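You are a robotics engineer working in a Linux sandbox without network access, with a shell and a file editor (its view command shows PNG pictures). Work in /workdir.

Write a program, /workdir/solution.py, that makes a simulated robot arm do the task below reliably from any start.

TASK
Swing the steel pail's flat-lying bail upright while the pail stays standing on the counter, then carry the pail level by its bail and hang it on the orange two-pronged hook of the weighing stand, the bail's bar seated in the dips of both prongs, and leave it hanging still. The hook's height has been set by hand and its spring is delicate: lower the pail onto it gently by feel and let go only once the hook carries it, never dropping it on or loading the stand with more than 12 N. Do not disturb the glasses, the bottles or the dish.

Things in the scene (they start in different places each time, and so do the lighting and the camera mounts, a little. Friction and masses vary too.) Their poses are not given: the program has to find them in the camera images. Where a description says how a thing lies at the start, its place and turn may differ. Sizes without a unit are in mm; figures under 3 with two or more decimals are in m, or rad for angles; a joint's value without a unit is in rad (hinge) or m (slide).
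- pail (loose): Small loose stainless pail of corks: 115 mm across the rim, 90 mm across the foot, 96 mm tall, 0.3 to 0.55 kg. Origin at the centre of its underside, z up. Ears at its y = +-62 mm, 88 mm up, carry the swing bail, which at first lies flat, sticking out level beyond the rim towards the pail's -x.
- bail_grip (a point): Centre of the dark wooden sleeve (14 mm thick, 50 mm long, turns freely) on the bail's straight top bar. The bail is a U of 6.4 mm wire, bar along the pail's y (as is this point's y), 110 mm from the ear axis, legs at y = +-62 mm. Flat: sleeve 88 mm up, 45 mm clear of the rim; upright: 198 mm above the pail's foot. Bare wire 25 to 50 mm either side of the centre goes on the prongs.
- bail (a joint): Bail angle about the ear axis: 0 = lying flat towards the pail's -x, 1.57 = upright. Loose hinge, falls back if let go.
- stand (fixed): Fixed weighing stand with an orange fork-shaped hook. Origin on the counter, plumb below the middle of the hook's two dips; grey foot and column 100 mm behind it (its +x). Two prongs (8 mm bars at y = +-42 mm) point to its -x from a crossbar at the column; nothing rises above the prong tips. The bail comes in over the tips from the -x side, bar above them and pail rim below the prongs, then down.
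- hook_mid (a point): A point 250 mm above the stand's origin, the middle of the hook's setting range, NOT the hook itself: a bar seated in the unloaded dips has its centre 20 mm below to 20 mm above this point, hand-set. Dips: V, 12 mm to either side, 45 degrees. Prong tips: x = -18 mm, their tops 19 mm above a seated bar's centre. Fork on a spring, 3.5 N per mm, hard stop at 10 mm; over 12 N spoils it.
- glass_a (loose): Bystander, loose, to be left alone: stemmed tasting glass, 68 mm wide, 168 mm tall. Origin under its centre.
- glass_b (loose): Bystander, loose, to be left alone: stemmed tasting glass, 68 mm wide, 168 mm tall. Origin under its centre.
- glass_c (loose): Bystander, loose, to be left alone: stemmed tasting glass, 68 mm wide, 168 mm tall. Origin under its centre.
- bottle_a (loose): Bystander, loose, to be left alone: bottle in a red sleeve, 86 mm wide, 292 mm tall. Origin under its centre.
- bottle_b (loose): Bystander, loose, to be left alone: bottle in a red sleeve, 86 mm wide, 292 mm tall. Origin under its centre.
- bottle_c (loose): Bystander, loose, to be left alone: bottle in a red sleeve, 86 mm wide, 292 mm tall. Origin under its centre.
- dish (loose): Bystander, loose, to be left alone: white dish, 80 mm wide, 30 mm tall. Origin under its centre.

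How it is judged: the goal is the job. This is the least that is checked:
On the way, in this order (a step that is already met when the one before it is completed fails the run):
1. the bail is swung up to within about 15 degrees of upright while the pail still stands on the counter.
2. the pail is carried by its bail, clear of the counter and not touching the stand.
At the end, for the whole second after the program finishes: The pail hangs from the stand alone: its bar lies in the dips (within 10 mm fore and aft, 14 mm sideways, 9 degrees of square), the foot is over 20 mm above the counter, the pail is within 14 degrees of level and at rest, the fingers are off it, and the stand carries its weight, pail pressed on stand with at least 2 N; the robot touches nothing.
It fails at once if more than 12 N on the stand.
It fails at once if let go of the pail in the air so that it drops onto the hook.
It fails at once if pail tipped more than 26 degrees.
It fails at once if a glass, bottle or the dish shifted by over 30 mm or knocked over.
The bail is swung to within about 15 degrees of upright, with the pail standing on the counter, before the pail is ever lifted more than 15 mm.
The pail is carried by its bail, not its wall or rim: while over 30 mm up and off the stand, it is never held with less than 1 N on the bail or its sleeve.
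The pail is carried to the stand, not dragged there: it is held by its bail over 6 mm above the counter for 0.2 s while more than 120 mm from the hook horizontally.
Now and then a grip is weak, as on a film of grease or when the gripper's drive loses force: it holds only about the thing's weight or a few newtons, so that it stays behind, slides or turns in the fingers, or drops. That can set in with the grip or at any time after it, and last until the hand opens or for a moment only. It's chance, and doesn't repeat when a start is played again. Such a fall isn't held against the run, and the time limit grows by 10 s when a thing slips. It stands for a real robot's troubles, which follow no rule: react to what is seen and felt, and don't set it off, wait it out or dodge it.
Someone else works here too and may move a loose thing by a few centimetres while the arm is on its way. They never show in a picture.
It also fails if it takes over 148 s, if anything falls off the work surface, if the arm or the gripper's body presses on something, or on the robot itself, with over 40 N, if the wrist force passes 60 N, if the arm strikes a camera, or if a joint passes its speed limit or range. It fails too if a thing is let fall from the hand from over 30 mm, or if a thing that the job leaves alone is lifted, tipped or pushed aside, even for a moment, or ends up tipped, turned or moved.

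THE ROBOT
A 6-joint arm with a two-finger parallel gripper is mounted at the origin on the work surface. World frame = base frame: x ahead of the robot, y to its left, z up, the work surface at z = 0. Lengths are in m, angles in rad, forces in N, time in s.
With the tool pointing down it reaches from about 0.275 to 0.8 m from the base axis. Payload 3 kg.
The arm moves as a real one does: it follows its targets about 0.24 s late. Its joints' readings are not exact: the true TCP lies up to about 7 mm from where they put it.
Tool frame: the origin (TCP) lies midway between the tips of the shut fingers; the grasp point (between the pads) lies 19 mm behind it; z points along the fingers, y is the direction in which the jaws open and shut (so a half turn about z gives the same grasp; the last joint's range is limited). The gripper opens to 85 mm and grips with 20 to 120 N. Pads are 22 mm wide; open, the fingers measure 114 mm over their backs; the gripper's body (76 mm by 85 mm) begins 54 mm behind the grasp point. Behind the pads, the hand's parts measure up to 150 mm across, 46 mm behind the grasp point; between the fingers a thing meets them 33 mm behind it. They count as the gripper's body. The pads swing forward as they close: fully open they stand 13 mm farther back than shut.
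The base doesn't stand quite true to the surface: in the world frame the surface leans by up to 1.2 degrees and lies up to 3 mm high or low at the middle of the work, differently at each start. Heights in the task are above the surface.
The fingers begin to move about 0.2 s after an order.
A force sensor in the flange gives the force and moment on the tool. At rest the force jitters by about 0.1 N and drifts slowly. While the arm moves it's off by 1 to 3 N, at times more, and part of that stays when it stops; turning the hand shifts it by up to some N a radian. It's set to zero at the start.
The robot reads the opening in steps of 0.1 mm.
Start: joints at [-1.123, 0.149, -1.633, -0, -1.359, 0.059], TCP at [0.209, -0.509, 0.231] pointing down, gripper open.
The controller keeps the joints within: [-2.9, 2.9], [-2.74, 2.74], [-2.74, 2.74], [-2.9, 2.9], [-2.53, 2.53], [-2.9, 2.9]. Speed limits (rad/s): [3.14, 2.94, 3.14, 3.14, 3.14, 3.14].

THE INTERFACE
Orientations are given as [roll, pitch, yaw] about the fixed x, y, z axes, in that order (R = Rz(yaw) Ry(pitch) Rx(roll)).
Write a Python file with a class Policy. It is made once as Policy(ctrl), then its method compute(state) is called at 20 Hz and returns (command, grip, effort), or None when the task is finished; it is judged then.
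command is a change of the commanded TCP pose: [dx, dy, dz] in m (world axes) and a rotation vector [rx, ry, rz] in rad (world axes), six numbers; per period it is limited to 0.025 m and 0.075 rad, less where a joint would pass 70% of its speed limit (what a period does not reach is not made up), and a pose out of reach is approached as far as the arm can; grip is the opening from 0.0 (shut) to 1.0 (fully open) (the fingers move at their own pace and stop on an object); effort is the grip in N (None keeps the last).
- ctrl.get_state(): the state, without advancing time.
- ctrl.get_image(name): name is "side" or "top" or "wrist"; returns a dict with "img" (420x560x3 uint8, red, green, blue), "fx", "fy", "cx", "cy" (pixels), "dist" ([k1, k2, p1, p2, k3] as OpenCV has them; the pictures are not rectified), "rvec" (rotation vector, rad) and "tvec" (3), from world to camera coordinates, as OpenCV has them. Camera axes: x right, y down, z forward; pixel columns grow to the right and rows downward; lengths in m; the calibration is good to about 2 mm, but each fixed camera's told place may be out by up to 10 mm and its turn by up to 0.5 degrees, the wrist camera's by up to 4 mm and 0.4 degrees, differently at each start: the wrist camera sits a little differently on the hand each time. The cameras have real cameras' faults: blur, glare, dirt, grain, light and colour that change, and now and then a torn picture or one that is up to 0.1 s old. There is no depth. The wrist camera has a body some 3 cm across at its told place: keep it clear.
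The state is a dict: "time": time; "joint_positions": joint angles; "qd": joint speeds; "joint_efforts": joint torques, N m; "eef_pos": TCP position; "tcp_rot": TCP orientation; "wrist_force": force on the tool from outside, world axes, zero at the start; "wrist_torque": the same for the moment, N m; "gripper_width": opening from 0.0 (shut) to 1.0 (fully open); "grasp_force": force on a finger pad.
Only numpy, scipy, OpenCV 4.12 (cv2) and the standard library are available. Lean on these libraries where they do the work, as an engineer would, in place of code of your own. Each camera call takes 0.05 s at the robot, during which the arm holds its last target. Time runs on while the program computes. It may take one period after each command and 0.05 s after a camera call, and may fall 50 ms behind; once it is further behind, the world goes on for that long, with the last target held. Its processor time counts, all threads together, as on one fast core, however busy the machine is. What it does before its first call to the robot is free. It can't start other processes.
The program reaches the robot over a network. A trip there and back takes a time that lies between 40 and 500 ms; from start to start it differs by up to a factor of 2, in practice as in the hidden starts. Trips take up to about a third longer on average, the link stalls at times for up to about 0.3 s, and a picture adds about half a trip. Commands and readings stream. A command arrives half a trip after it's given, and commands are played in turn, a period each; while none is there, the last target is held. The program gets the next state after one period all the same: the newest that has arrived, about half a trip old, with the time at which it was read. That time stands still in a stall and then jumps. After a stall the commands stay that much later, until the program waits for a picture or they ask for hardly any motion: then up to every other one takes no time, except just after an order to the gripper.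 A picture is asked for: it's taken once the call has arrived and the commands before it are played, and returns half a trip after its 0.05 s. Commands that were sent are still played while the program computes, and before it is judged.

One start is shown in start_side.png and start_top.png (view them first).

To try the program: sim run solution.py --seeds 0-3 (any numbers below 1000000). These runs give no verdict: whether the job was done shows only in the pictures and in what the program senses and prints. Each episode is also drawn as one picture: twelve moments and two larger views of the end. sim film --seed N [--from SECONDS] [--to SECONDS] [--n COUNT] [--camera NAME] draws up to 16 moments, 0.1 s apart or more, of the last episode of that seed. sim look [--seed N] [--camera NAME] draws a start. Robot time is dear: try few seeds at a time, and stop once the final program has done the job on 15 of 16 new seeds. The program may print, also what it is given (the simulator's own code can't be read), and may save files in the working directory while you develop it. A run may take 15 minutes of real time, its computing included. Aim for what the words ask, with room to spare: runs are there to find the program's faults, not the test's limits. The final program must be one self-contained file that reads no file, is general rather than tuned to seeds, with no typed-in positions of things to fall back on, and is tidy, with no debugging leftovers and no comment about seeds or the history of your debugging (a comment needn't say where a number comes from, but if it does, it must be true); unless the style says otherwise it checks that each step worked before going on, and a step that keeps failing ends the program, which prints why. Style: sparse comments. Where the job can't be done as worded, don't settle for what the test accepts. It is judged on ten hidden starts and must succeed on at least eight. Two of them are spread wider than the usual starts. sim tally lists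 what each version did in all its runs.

View /workdir/start_side.png

View /workdir/start_top.png

```bash
cd /workdir; ls -la; sim --help; sim run --help; sim film --help; sim look --help; nproc; python3 -V
```

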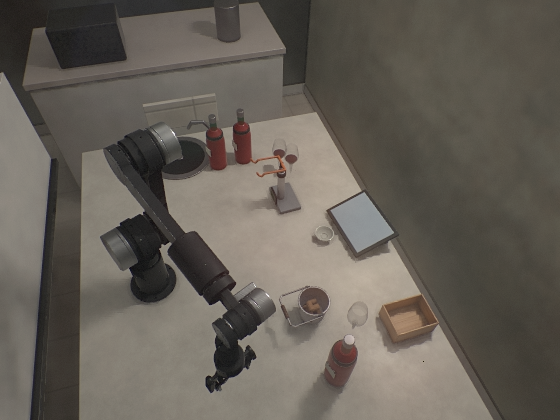

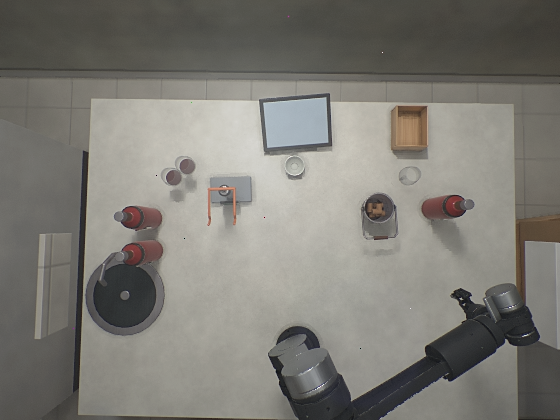

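```text
total 560
drwxr-xr-x  3 agent agent   4096 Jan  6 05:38 .
drwxr-xr-x 23 root  root    4096 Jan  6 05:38 ..
drwxr-xr-x  2 agent agent   4096 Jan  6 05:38 pics
-rw-r--r--  1 agent agent 285330 Jan  1  1970 start_side.png
-rw-r--r--  1 agent agent 270615 Jan  1  1970 start_top.png
usage: sim [-h] {run,look,film,tally} ...

positional arguments:
  {run,look,film,tally}

options:
  -h, --help            show this help message and exit
usage: sim run [-h] [--seeds SEEDS] [--film] program

positional arguments:
  program

options:
  -h, --help     show this help message and exit
  --seeds SEEDS
  --film
usage: sim film [-h] [--seed SEED] [--from START] [--to STOP] [--n N]
                [--camera CAMERA]

options:
  -h, --help       show this help message and exit
  --seed SEED
  --from START
  --to STOP
  --n N
  --camera CAMERA
usage: sim look [-h] [--seed SEED] [--camera CAMERA]

options:
  -h, --help       show this help message and exit
  --seed SEED
  --camera CAMERA
4
Python 3.13.15
```

```bash
cd /workdir; for s in 1 2 3 4 5 6; do sim look --seed $s --camera top; done; sim look --seed 1 --camera wrist; sim look --seed 1 --camera side; ls pics; sim tally
```

```text
picture: /workdir/pics/look_1.png
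picture: /workdir/pics/look_2.png
picture: /workdir/pics/look_3.png
picture: /workdir/pics/look_4.png
picture: /workdir/pics/look_5.png
picture: /workdir/pics/look_6.png
picture: /workdir/pics/look_7.png
picture: /workdir/pics/look_8.png
look_1.png
look_2.png
look_3.png
look_4.png
look_5.png
look_6.png
look_7.png
look_8.png
no runs yet
```

```bash
cd /workdir; python3 -c "
import cv2,numpy as np
I=[cv2.imread(f'pics/look_{i}.png') for i in range(1,9)]
print([i.shape for i in I])
I.append(I[0]*0)
cv2.imwrite('m.png',np.vstack([np.hstack(I[i:i+3]) for i in (0,3,6)]))"
```

View /workdir/m.png

```text
[(420, 560, 3), (420, 560, 3), (420, 560, 3), (420, 560, 3), (420, 560, 3), (420, 560, 3), (420, 560, 3), (420, 560, 3)]
```

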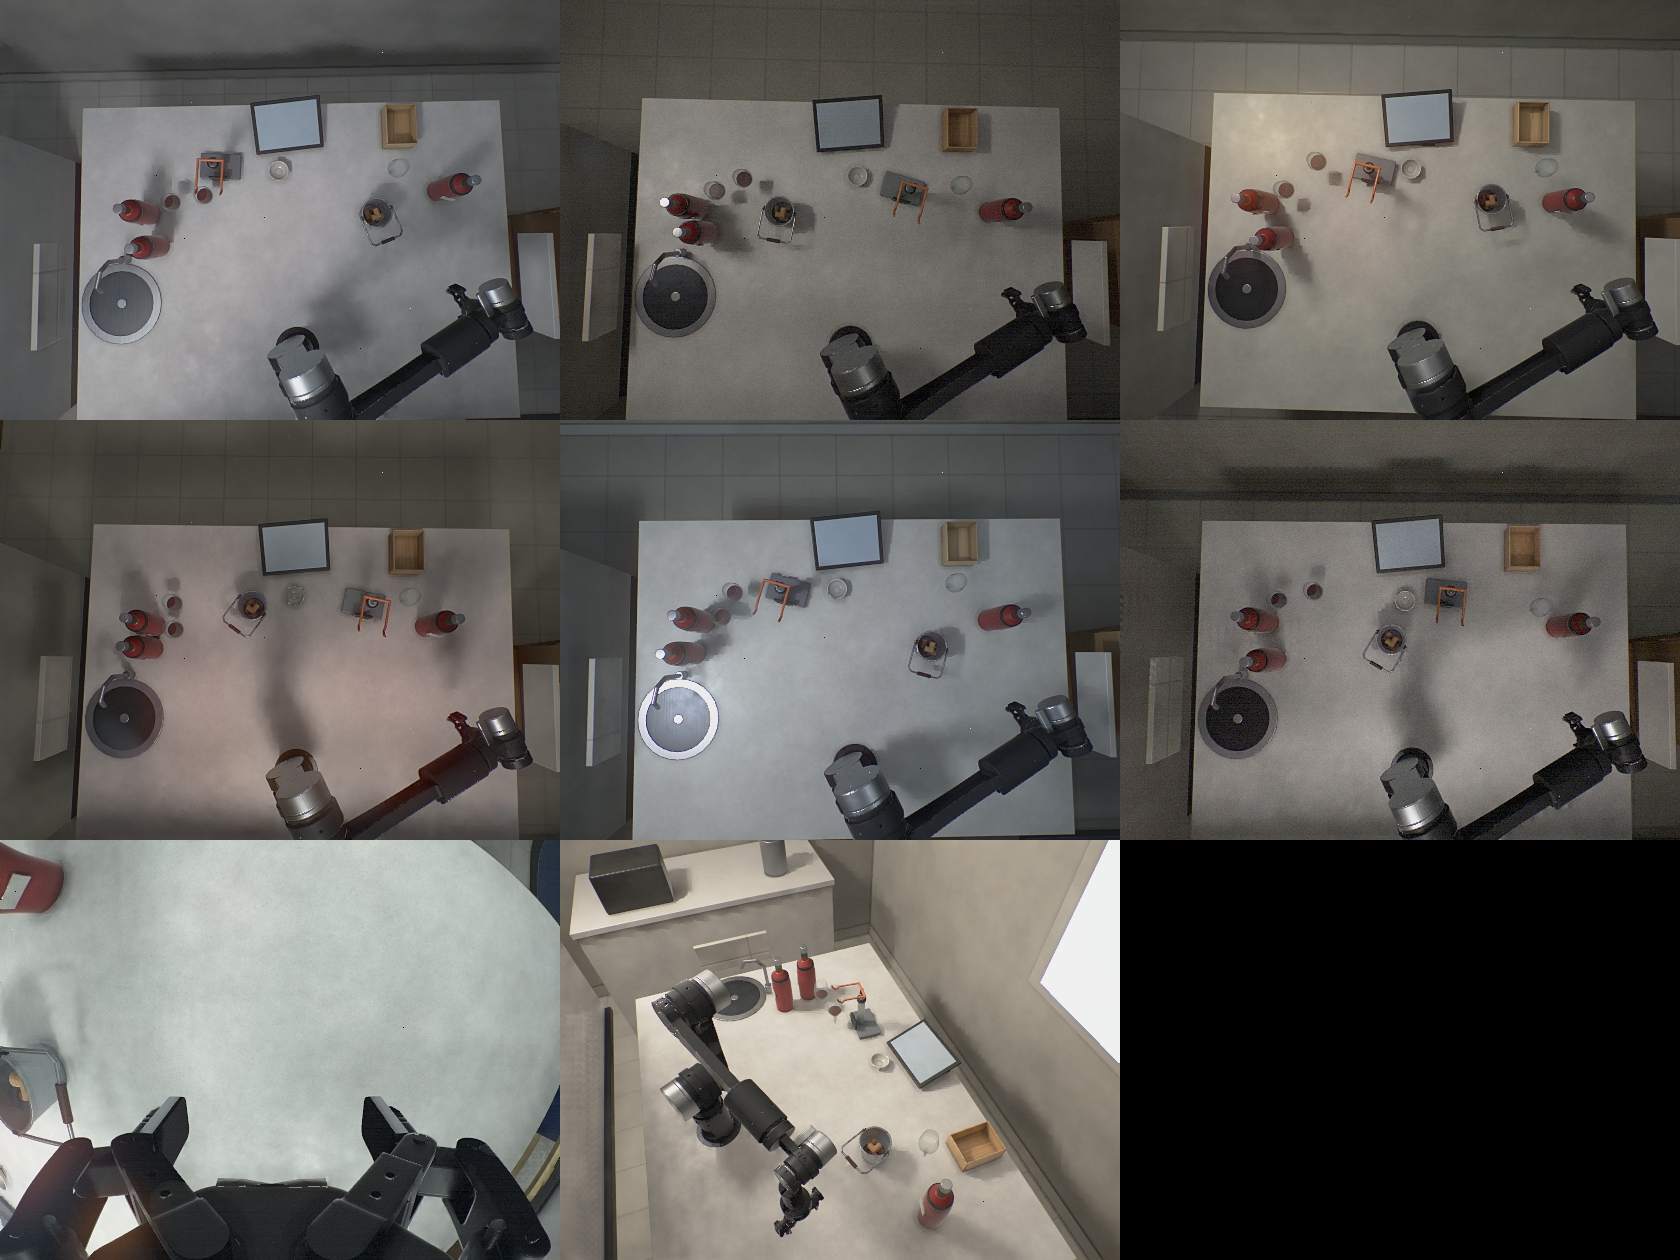

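```bash
cd /workdir; mkdir -p d; cat > probe0.py <<'E'
import numpy as np,pickle,time
class Policy:
    def __init__(s,c): s.c=c
    def compute(s,st):
        D={'st':st}
        for n in('top','side','wrist'):
            D[n]=s.c.get_image(n); print(n,s.c.get_state()['time'])
        f='d/p0_%d.pkl'%(time.time()*1000); pickle.dump(D,open(f,'wb')); print(f)
        print(st)
        for n in('top','side','wrist'): print({k:v for k,v in D[n].items() if k!='img'})
E
sim run probe0.py --seeds 1-2; for s in $(seq 7 30); do sim look --seed $s --camera top >/dev/null; done; ls d pics
python3 -c "
import cv2,numpy as np
I=[cv2.imread(f'pics/look_{i}.png')[70:330,80:520] for i in range(9,33)]
cv2.imwrite('m.png',np.vstack([np.hstack(I[i:i+4]) for i in range(0,24,4)]))"
```

View /workdir/m.png

```text
seed 1: ran (3.28 s)
  peaks (forces smoothed over 0.04 s; joint_speed as a share of its limit): {'wrist_N': 0.02, 'joint_speed': 0.0}
  printed:
    top 0.4333
    side 1.0917
    wrist 1.7833
    d/p0_1799214430620.pkl
    {'time': 0.0, 'joint_positions': array([-1.12311451e+00,  1.49608603e-01, -1.63354313e+00,  7.16570879e-05,
           -1.35949818e+00,  5.89021490e-02]), 'qd': array([-0.00051855,  0.00016977, -0.00140832, -0.00025592,  0.00169621,
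            0.00094751]), 'joint_efforts': array([ 3.89253653e-01, -3.46242881e+01,  2.01523454e+01, -6.59391066e-01,
            9.99844560e-03,  1.52013512e-02]), 'eef_pos': array([ 0.20841257, -0.50871688,  0.23074949]), 'tcp_rot': array([-3.14158497e+00,  1.05954916e-03, -1.18203172e+00]), 'wrist_force': array([0., 0., 0.]), 'wrist_torque': array([0.01200271, 0.00800135, 0.00452275]), 'grasp_force': 0.0, 'gripper_width': 1.0004683840749415}
    {'fx': 362.78083333333336, 'fy': 362.78083333333336, 'cx': 279.5, 'cy': 209.5, 'dist': array([-0.,  0.,  0.,  0.,  0.]), 'rvec': array([ 2.17056557, -2.21484288,  0.05511152]), 'tvec': array([0.08278892, 0.5322649 , 1.41109825])}
    {'fx': 405.74333333333334, 'fy': 405.88916666666665, 'cx': 281.18, 'cy': 209.58166666666665, 'dist': array([ 8.700e-03, -5.664e-02, -3.500e-04,  8.000e-05,  3.764e-02]), 'rvec': array([ 2.44132137, -0.44704402,  0.10657152]), 'tvec': array([-0.47254978,  0.29507692,  1.56149295])}
    {'fx': 297.66625, 'fy': 297.26375, 'cx': 279.5, 'cy': 209.5, 'dist': array([-0.19051,  0.02   ,  0.     ,  0.     ,  0.     ]), 'rvec': array([-0.59203986,  3.00787788,  0.39688238]), 'tvec': array([0.00104129, 0.49686716, 0.51891163])}
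seed 2: ran (3.65 s)
  peaks (forces smoothed over 0.04 s; joint_speed as a share of its limit): {'wrist_N': 0.02, 'joint_speed': 0.0}
  printed:
    top 0.5333
    side 1.325
    wrist 2.1167
    d/p0_1799214430715.pkl
    {'time': 0.0, 'joint_positions': array([-1.12308198e+00,  1.49606198e-01, -1.63354126e+00,  8.17079254e-05,
           -1.35950438e+00,  5.89055268e-02]), 'qd': array([-0.00054404, -0.00049009,  0.00119717,  0.00047495,  0.00083215,
           -0.00102753]), 'joint_efforts': array([-2.64202532e-01, -2.51910383e+01,  2.01765008e+01, -7.16393864e-01,
            4.10335420e-03, -1.17234148e-02]), 'eef_pos': array([ 0.20843144, -0.5087077 ,  0.23075124]), 'tcp_rot': array([-3.14157528e+00,  1.06204571e-03, -1.18200467e+00]), 'wrist_force': array([0., 0., 0.]), 'wrist_torque': array([-0.00018426,  0.00174373,  0.00131494]), 'grasp_force': 0.0, 'gripper_width': 1.0004683840749415}
    {'fx': 362.78083333333336, 'fy': 362.78083333333336, 'cx': 279.5, 'cy': 209.5, 'dist': array([-0.,  0.,  0.,  0.,  0.]), 'rvec': array([ 2.20435522, -2.17323686,  0.08699072]), 'tvec': array([0.04323697, 0.54657456, 1.41068633])}
    {'fx': 405.74333333333334, 'fy': 405.88916666666665, 'cx': 281.18, 'cy': 209.58166666666665, 'dist': array([ 8.700e-03, -5.664e-02, -3.500e-04,  8.000e-05,  3.764e-02]), 'rvec': array([ 2.43956533, -0.4146416 ,  0.15786627]), 'tvec': array([-0.50221733,  0.27805311,  1.56097753])}
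    {'fx': 297.66625, 'fy': 297.26375, 'cx': 279.5, 'cy': 209.5, 'dist': array([-0.19051,  0.02   ,  0.     ,  0.     ,  0.     ]), 'rvec': array([-0.59208027,  3.00787237,  0.39688441]), 'tvec': array([0.00104636, 0.49685886, 0.51891573])}
2 run
d:
p0_1799214430620.pkl
p0_1799214430715.pkl

pics:
look_1.png
look_10.png
look_11.png
look_12.png
look_13.png
look_14.png
look_15.png
look_16.png
look_17.png
look_18.png
look_19.png
look_2.png
look_20.png
look_21.png
look_22.png
look_23.png
look_24.png
look_25.png
look_26.png
look_27.png
look_28.png
look_29.png
look_3.png
look_30.png
look_31.png
look_32.png
look_4.png
look_5.png
look_6.png
look_7.png
look_8.png
look_9.png
```

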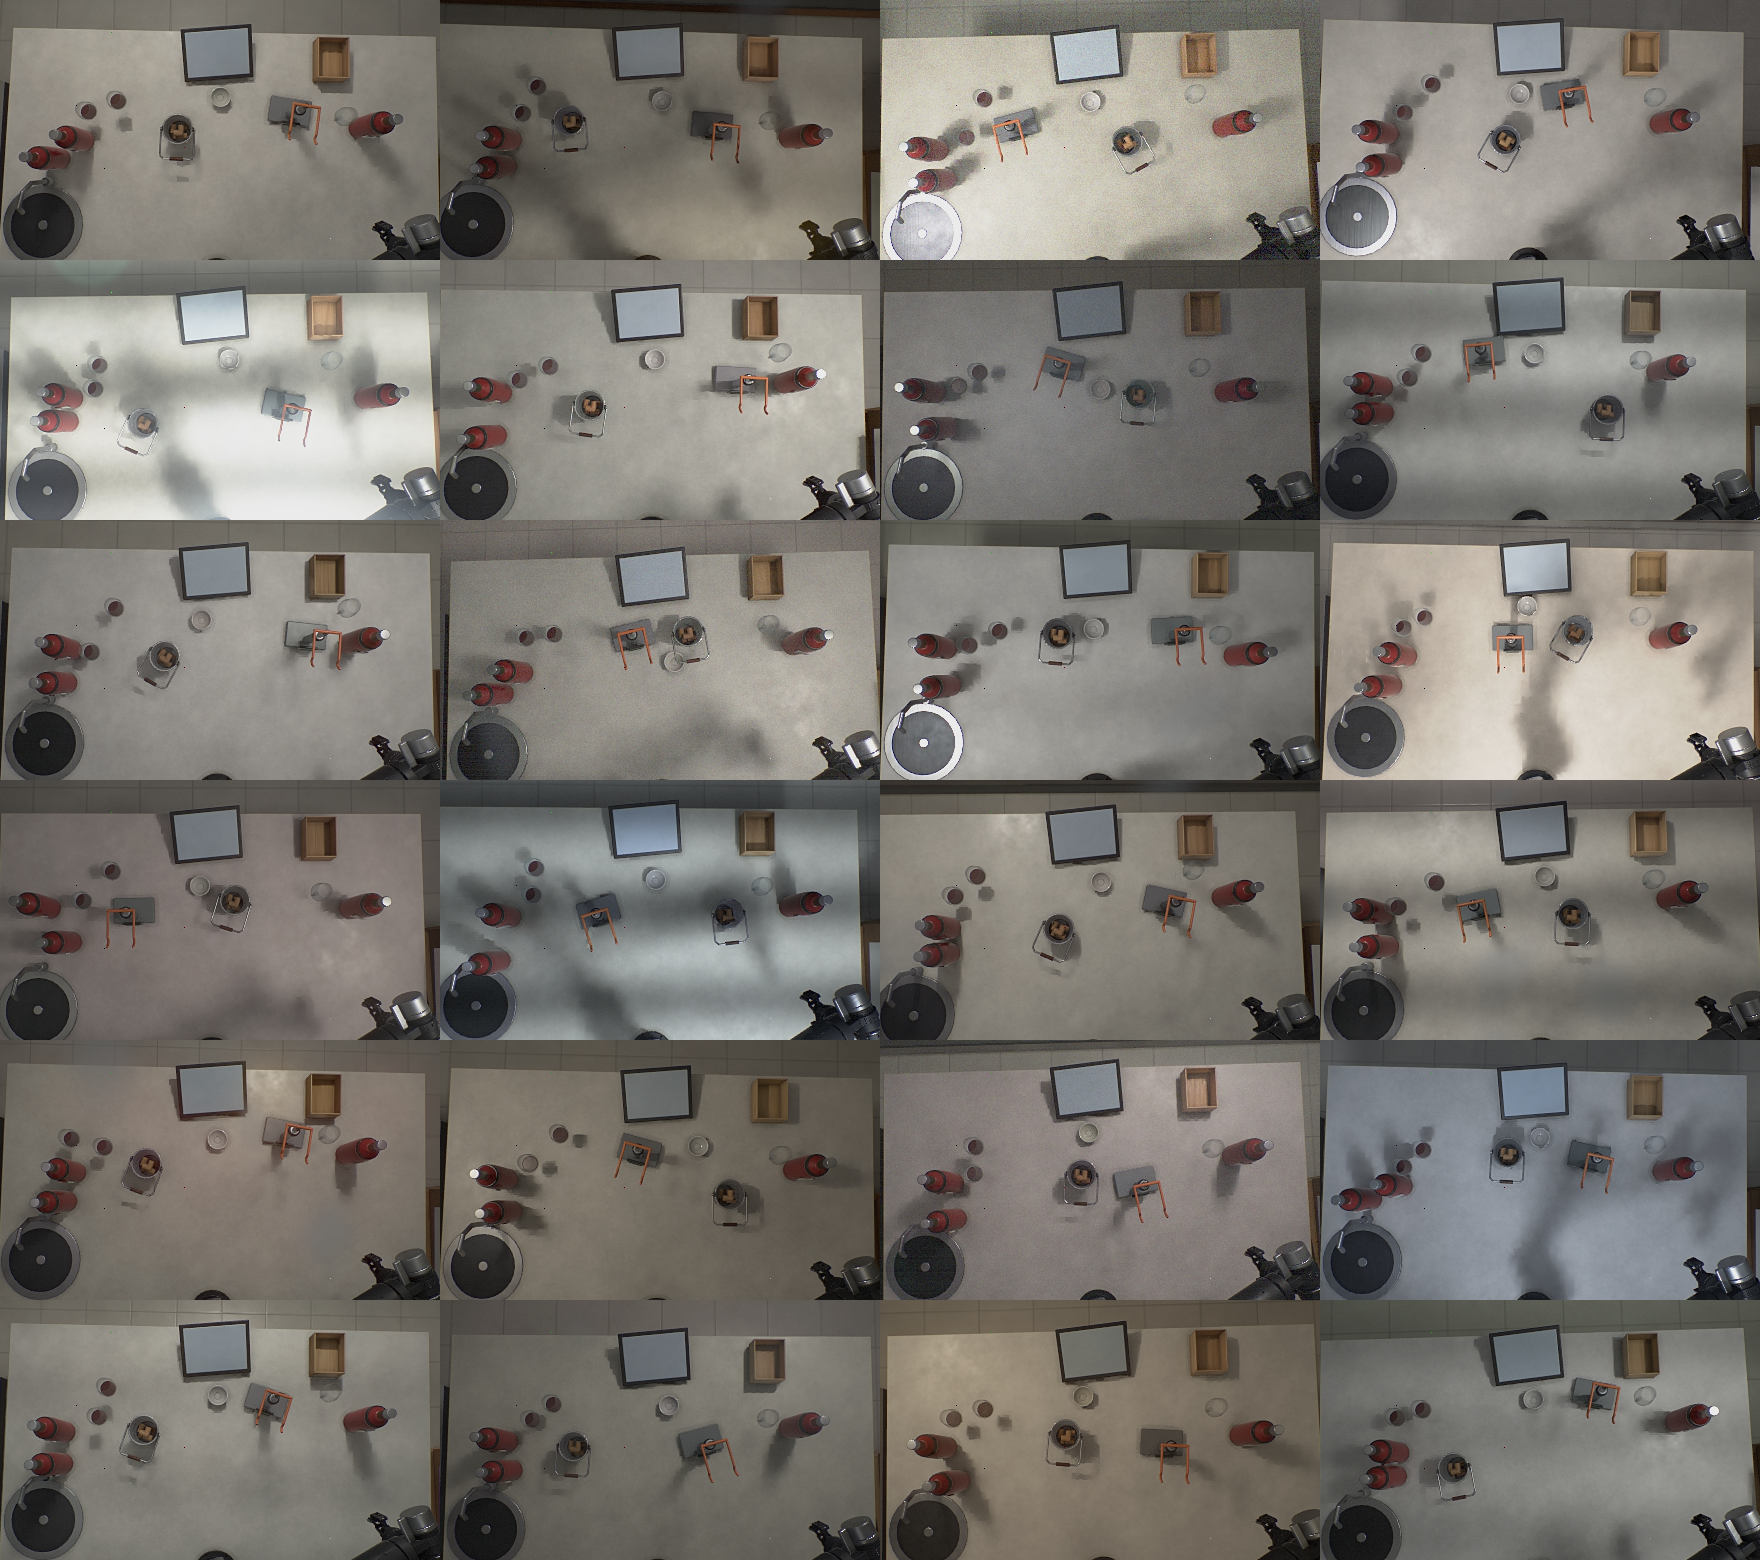

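```bash
cd /workdir; cat > u.py <<'E'
import numpy as np,cv2,pickle,glob
from scipy.spatial.transform import Rotation as Rot
np.set_printoptions(precision=4,suppress=True,linewidth=160)
def ray(c,uv):
    K=np.array([[c['fx'],0,c['cx']],[0,c['fy'],c['cy']],[0,0,1]]);R=cv2.Rodrigues(c['rvec'])[0]
    n=cv2.undistortPoints(np.array([[uv]],float),K,c['dist'])[0,0]
    d=R.T@np.r_[n,1];return -R.T@c['tvec'],d/np.linalg.norm(d)
def onz(c,uv,z):
    o,d=ray(c,uv);return o+d*(z-o[2])/d[2]
def tri(L):
    A=0;b=0
    for c,uv in L:
        o,d=ray(c,uv);M=np.eye(3)-np.outer(d,d);A=A+M;b=b+M@o
    return np.linalg.solve(A,b)
E
python3 -c "
from u import *
F=sorted(glob.glob('d/p0*'));D=pickle.load(open(F[0],'rb'))
st=D['st'];Rt=Rot.from_euler('xyz',st['tcp_rot']).as_matrix()
c=D['wrist'];R=cv2.Rodrigues(c['rvec'])[0];print(Rt.T@(-R.T@c['tvec']-st['eef_pos']));print(Rt.T@R.T)
t=D['top'];print(ray(t,(280,210)),ray(D['side'],(280,210)))
print('glass',onz(t,(203,195),.13),onz(t,(172,201),.13),'tips',onz(t,(196,192),.26),onz(t,(222,193),.26),'pail',onz(t,(377,212),.09),'bottles',onz(t,(476,180),.29),onz(t,(118,208),.29))
for uv in[(200,160),(400,160),(200,250),(400,250),(410,130)]:print(onz(t,uv,.1))
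cv2.imwrite('m.png',np.vstack([cv2.resize(t['img'][130:270,140:440],None,fx=5,fy=5,interpolation=cv2.INTER_CUBIC),cv2.resize(D['side']['img'][100:220,140:440],None,fx=5,fy=5,interpolation=cv2.INTER_CUBIC)])[...,::-1])
"
```

View /workdir/m.png

```text
[ 0.0645 -0.0009 -0.1416]
[[-0.0001 -0.9661 -0.2583]
 [ 1.     -0.0001 -0.0001]
 [ 0.0001 -0.2583  0.9661]]
(array([0.4577, 0.0683, 1.4378]), array([ 0.052 ,  0.0013, -0.9986])) (array([ 0.2397, -0.8617,  1.3959]), array([ 0.1825,  0.5869, -0.7888]))
glass [0.5858 0.3476 0.13  ] [0.5663 0.46   0.13  ] tips [0.5834 0.3426 0.26  ] [0.5784 0.2578 0.26  ] pail [ 0.5131 -0.2902  0.09  ] bottles [ 0.6002 -0.5545  0.29  ] [0.5343 0.5838 0.29  ]
[0.7198 0.364  0.1   ]
[ 0.7043 -0.3795  0.1   ]
[0.3862 0.3668 0.1   ]
[ 0.3716 -0.3669  0.1   ]
[ 0.8164 -0.421   0.1   ]
```

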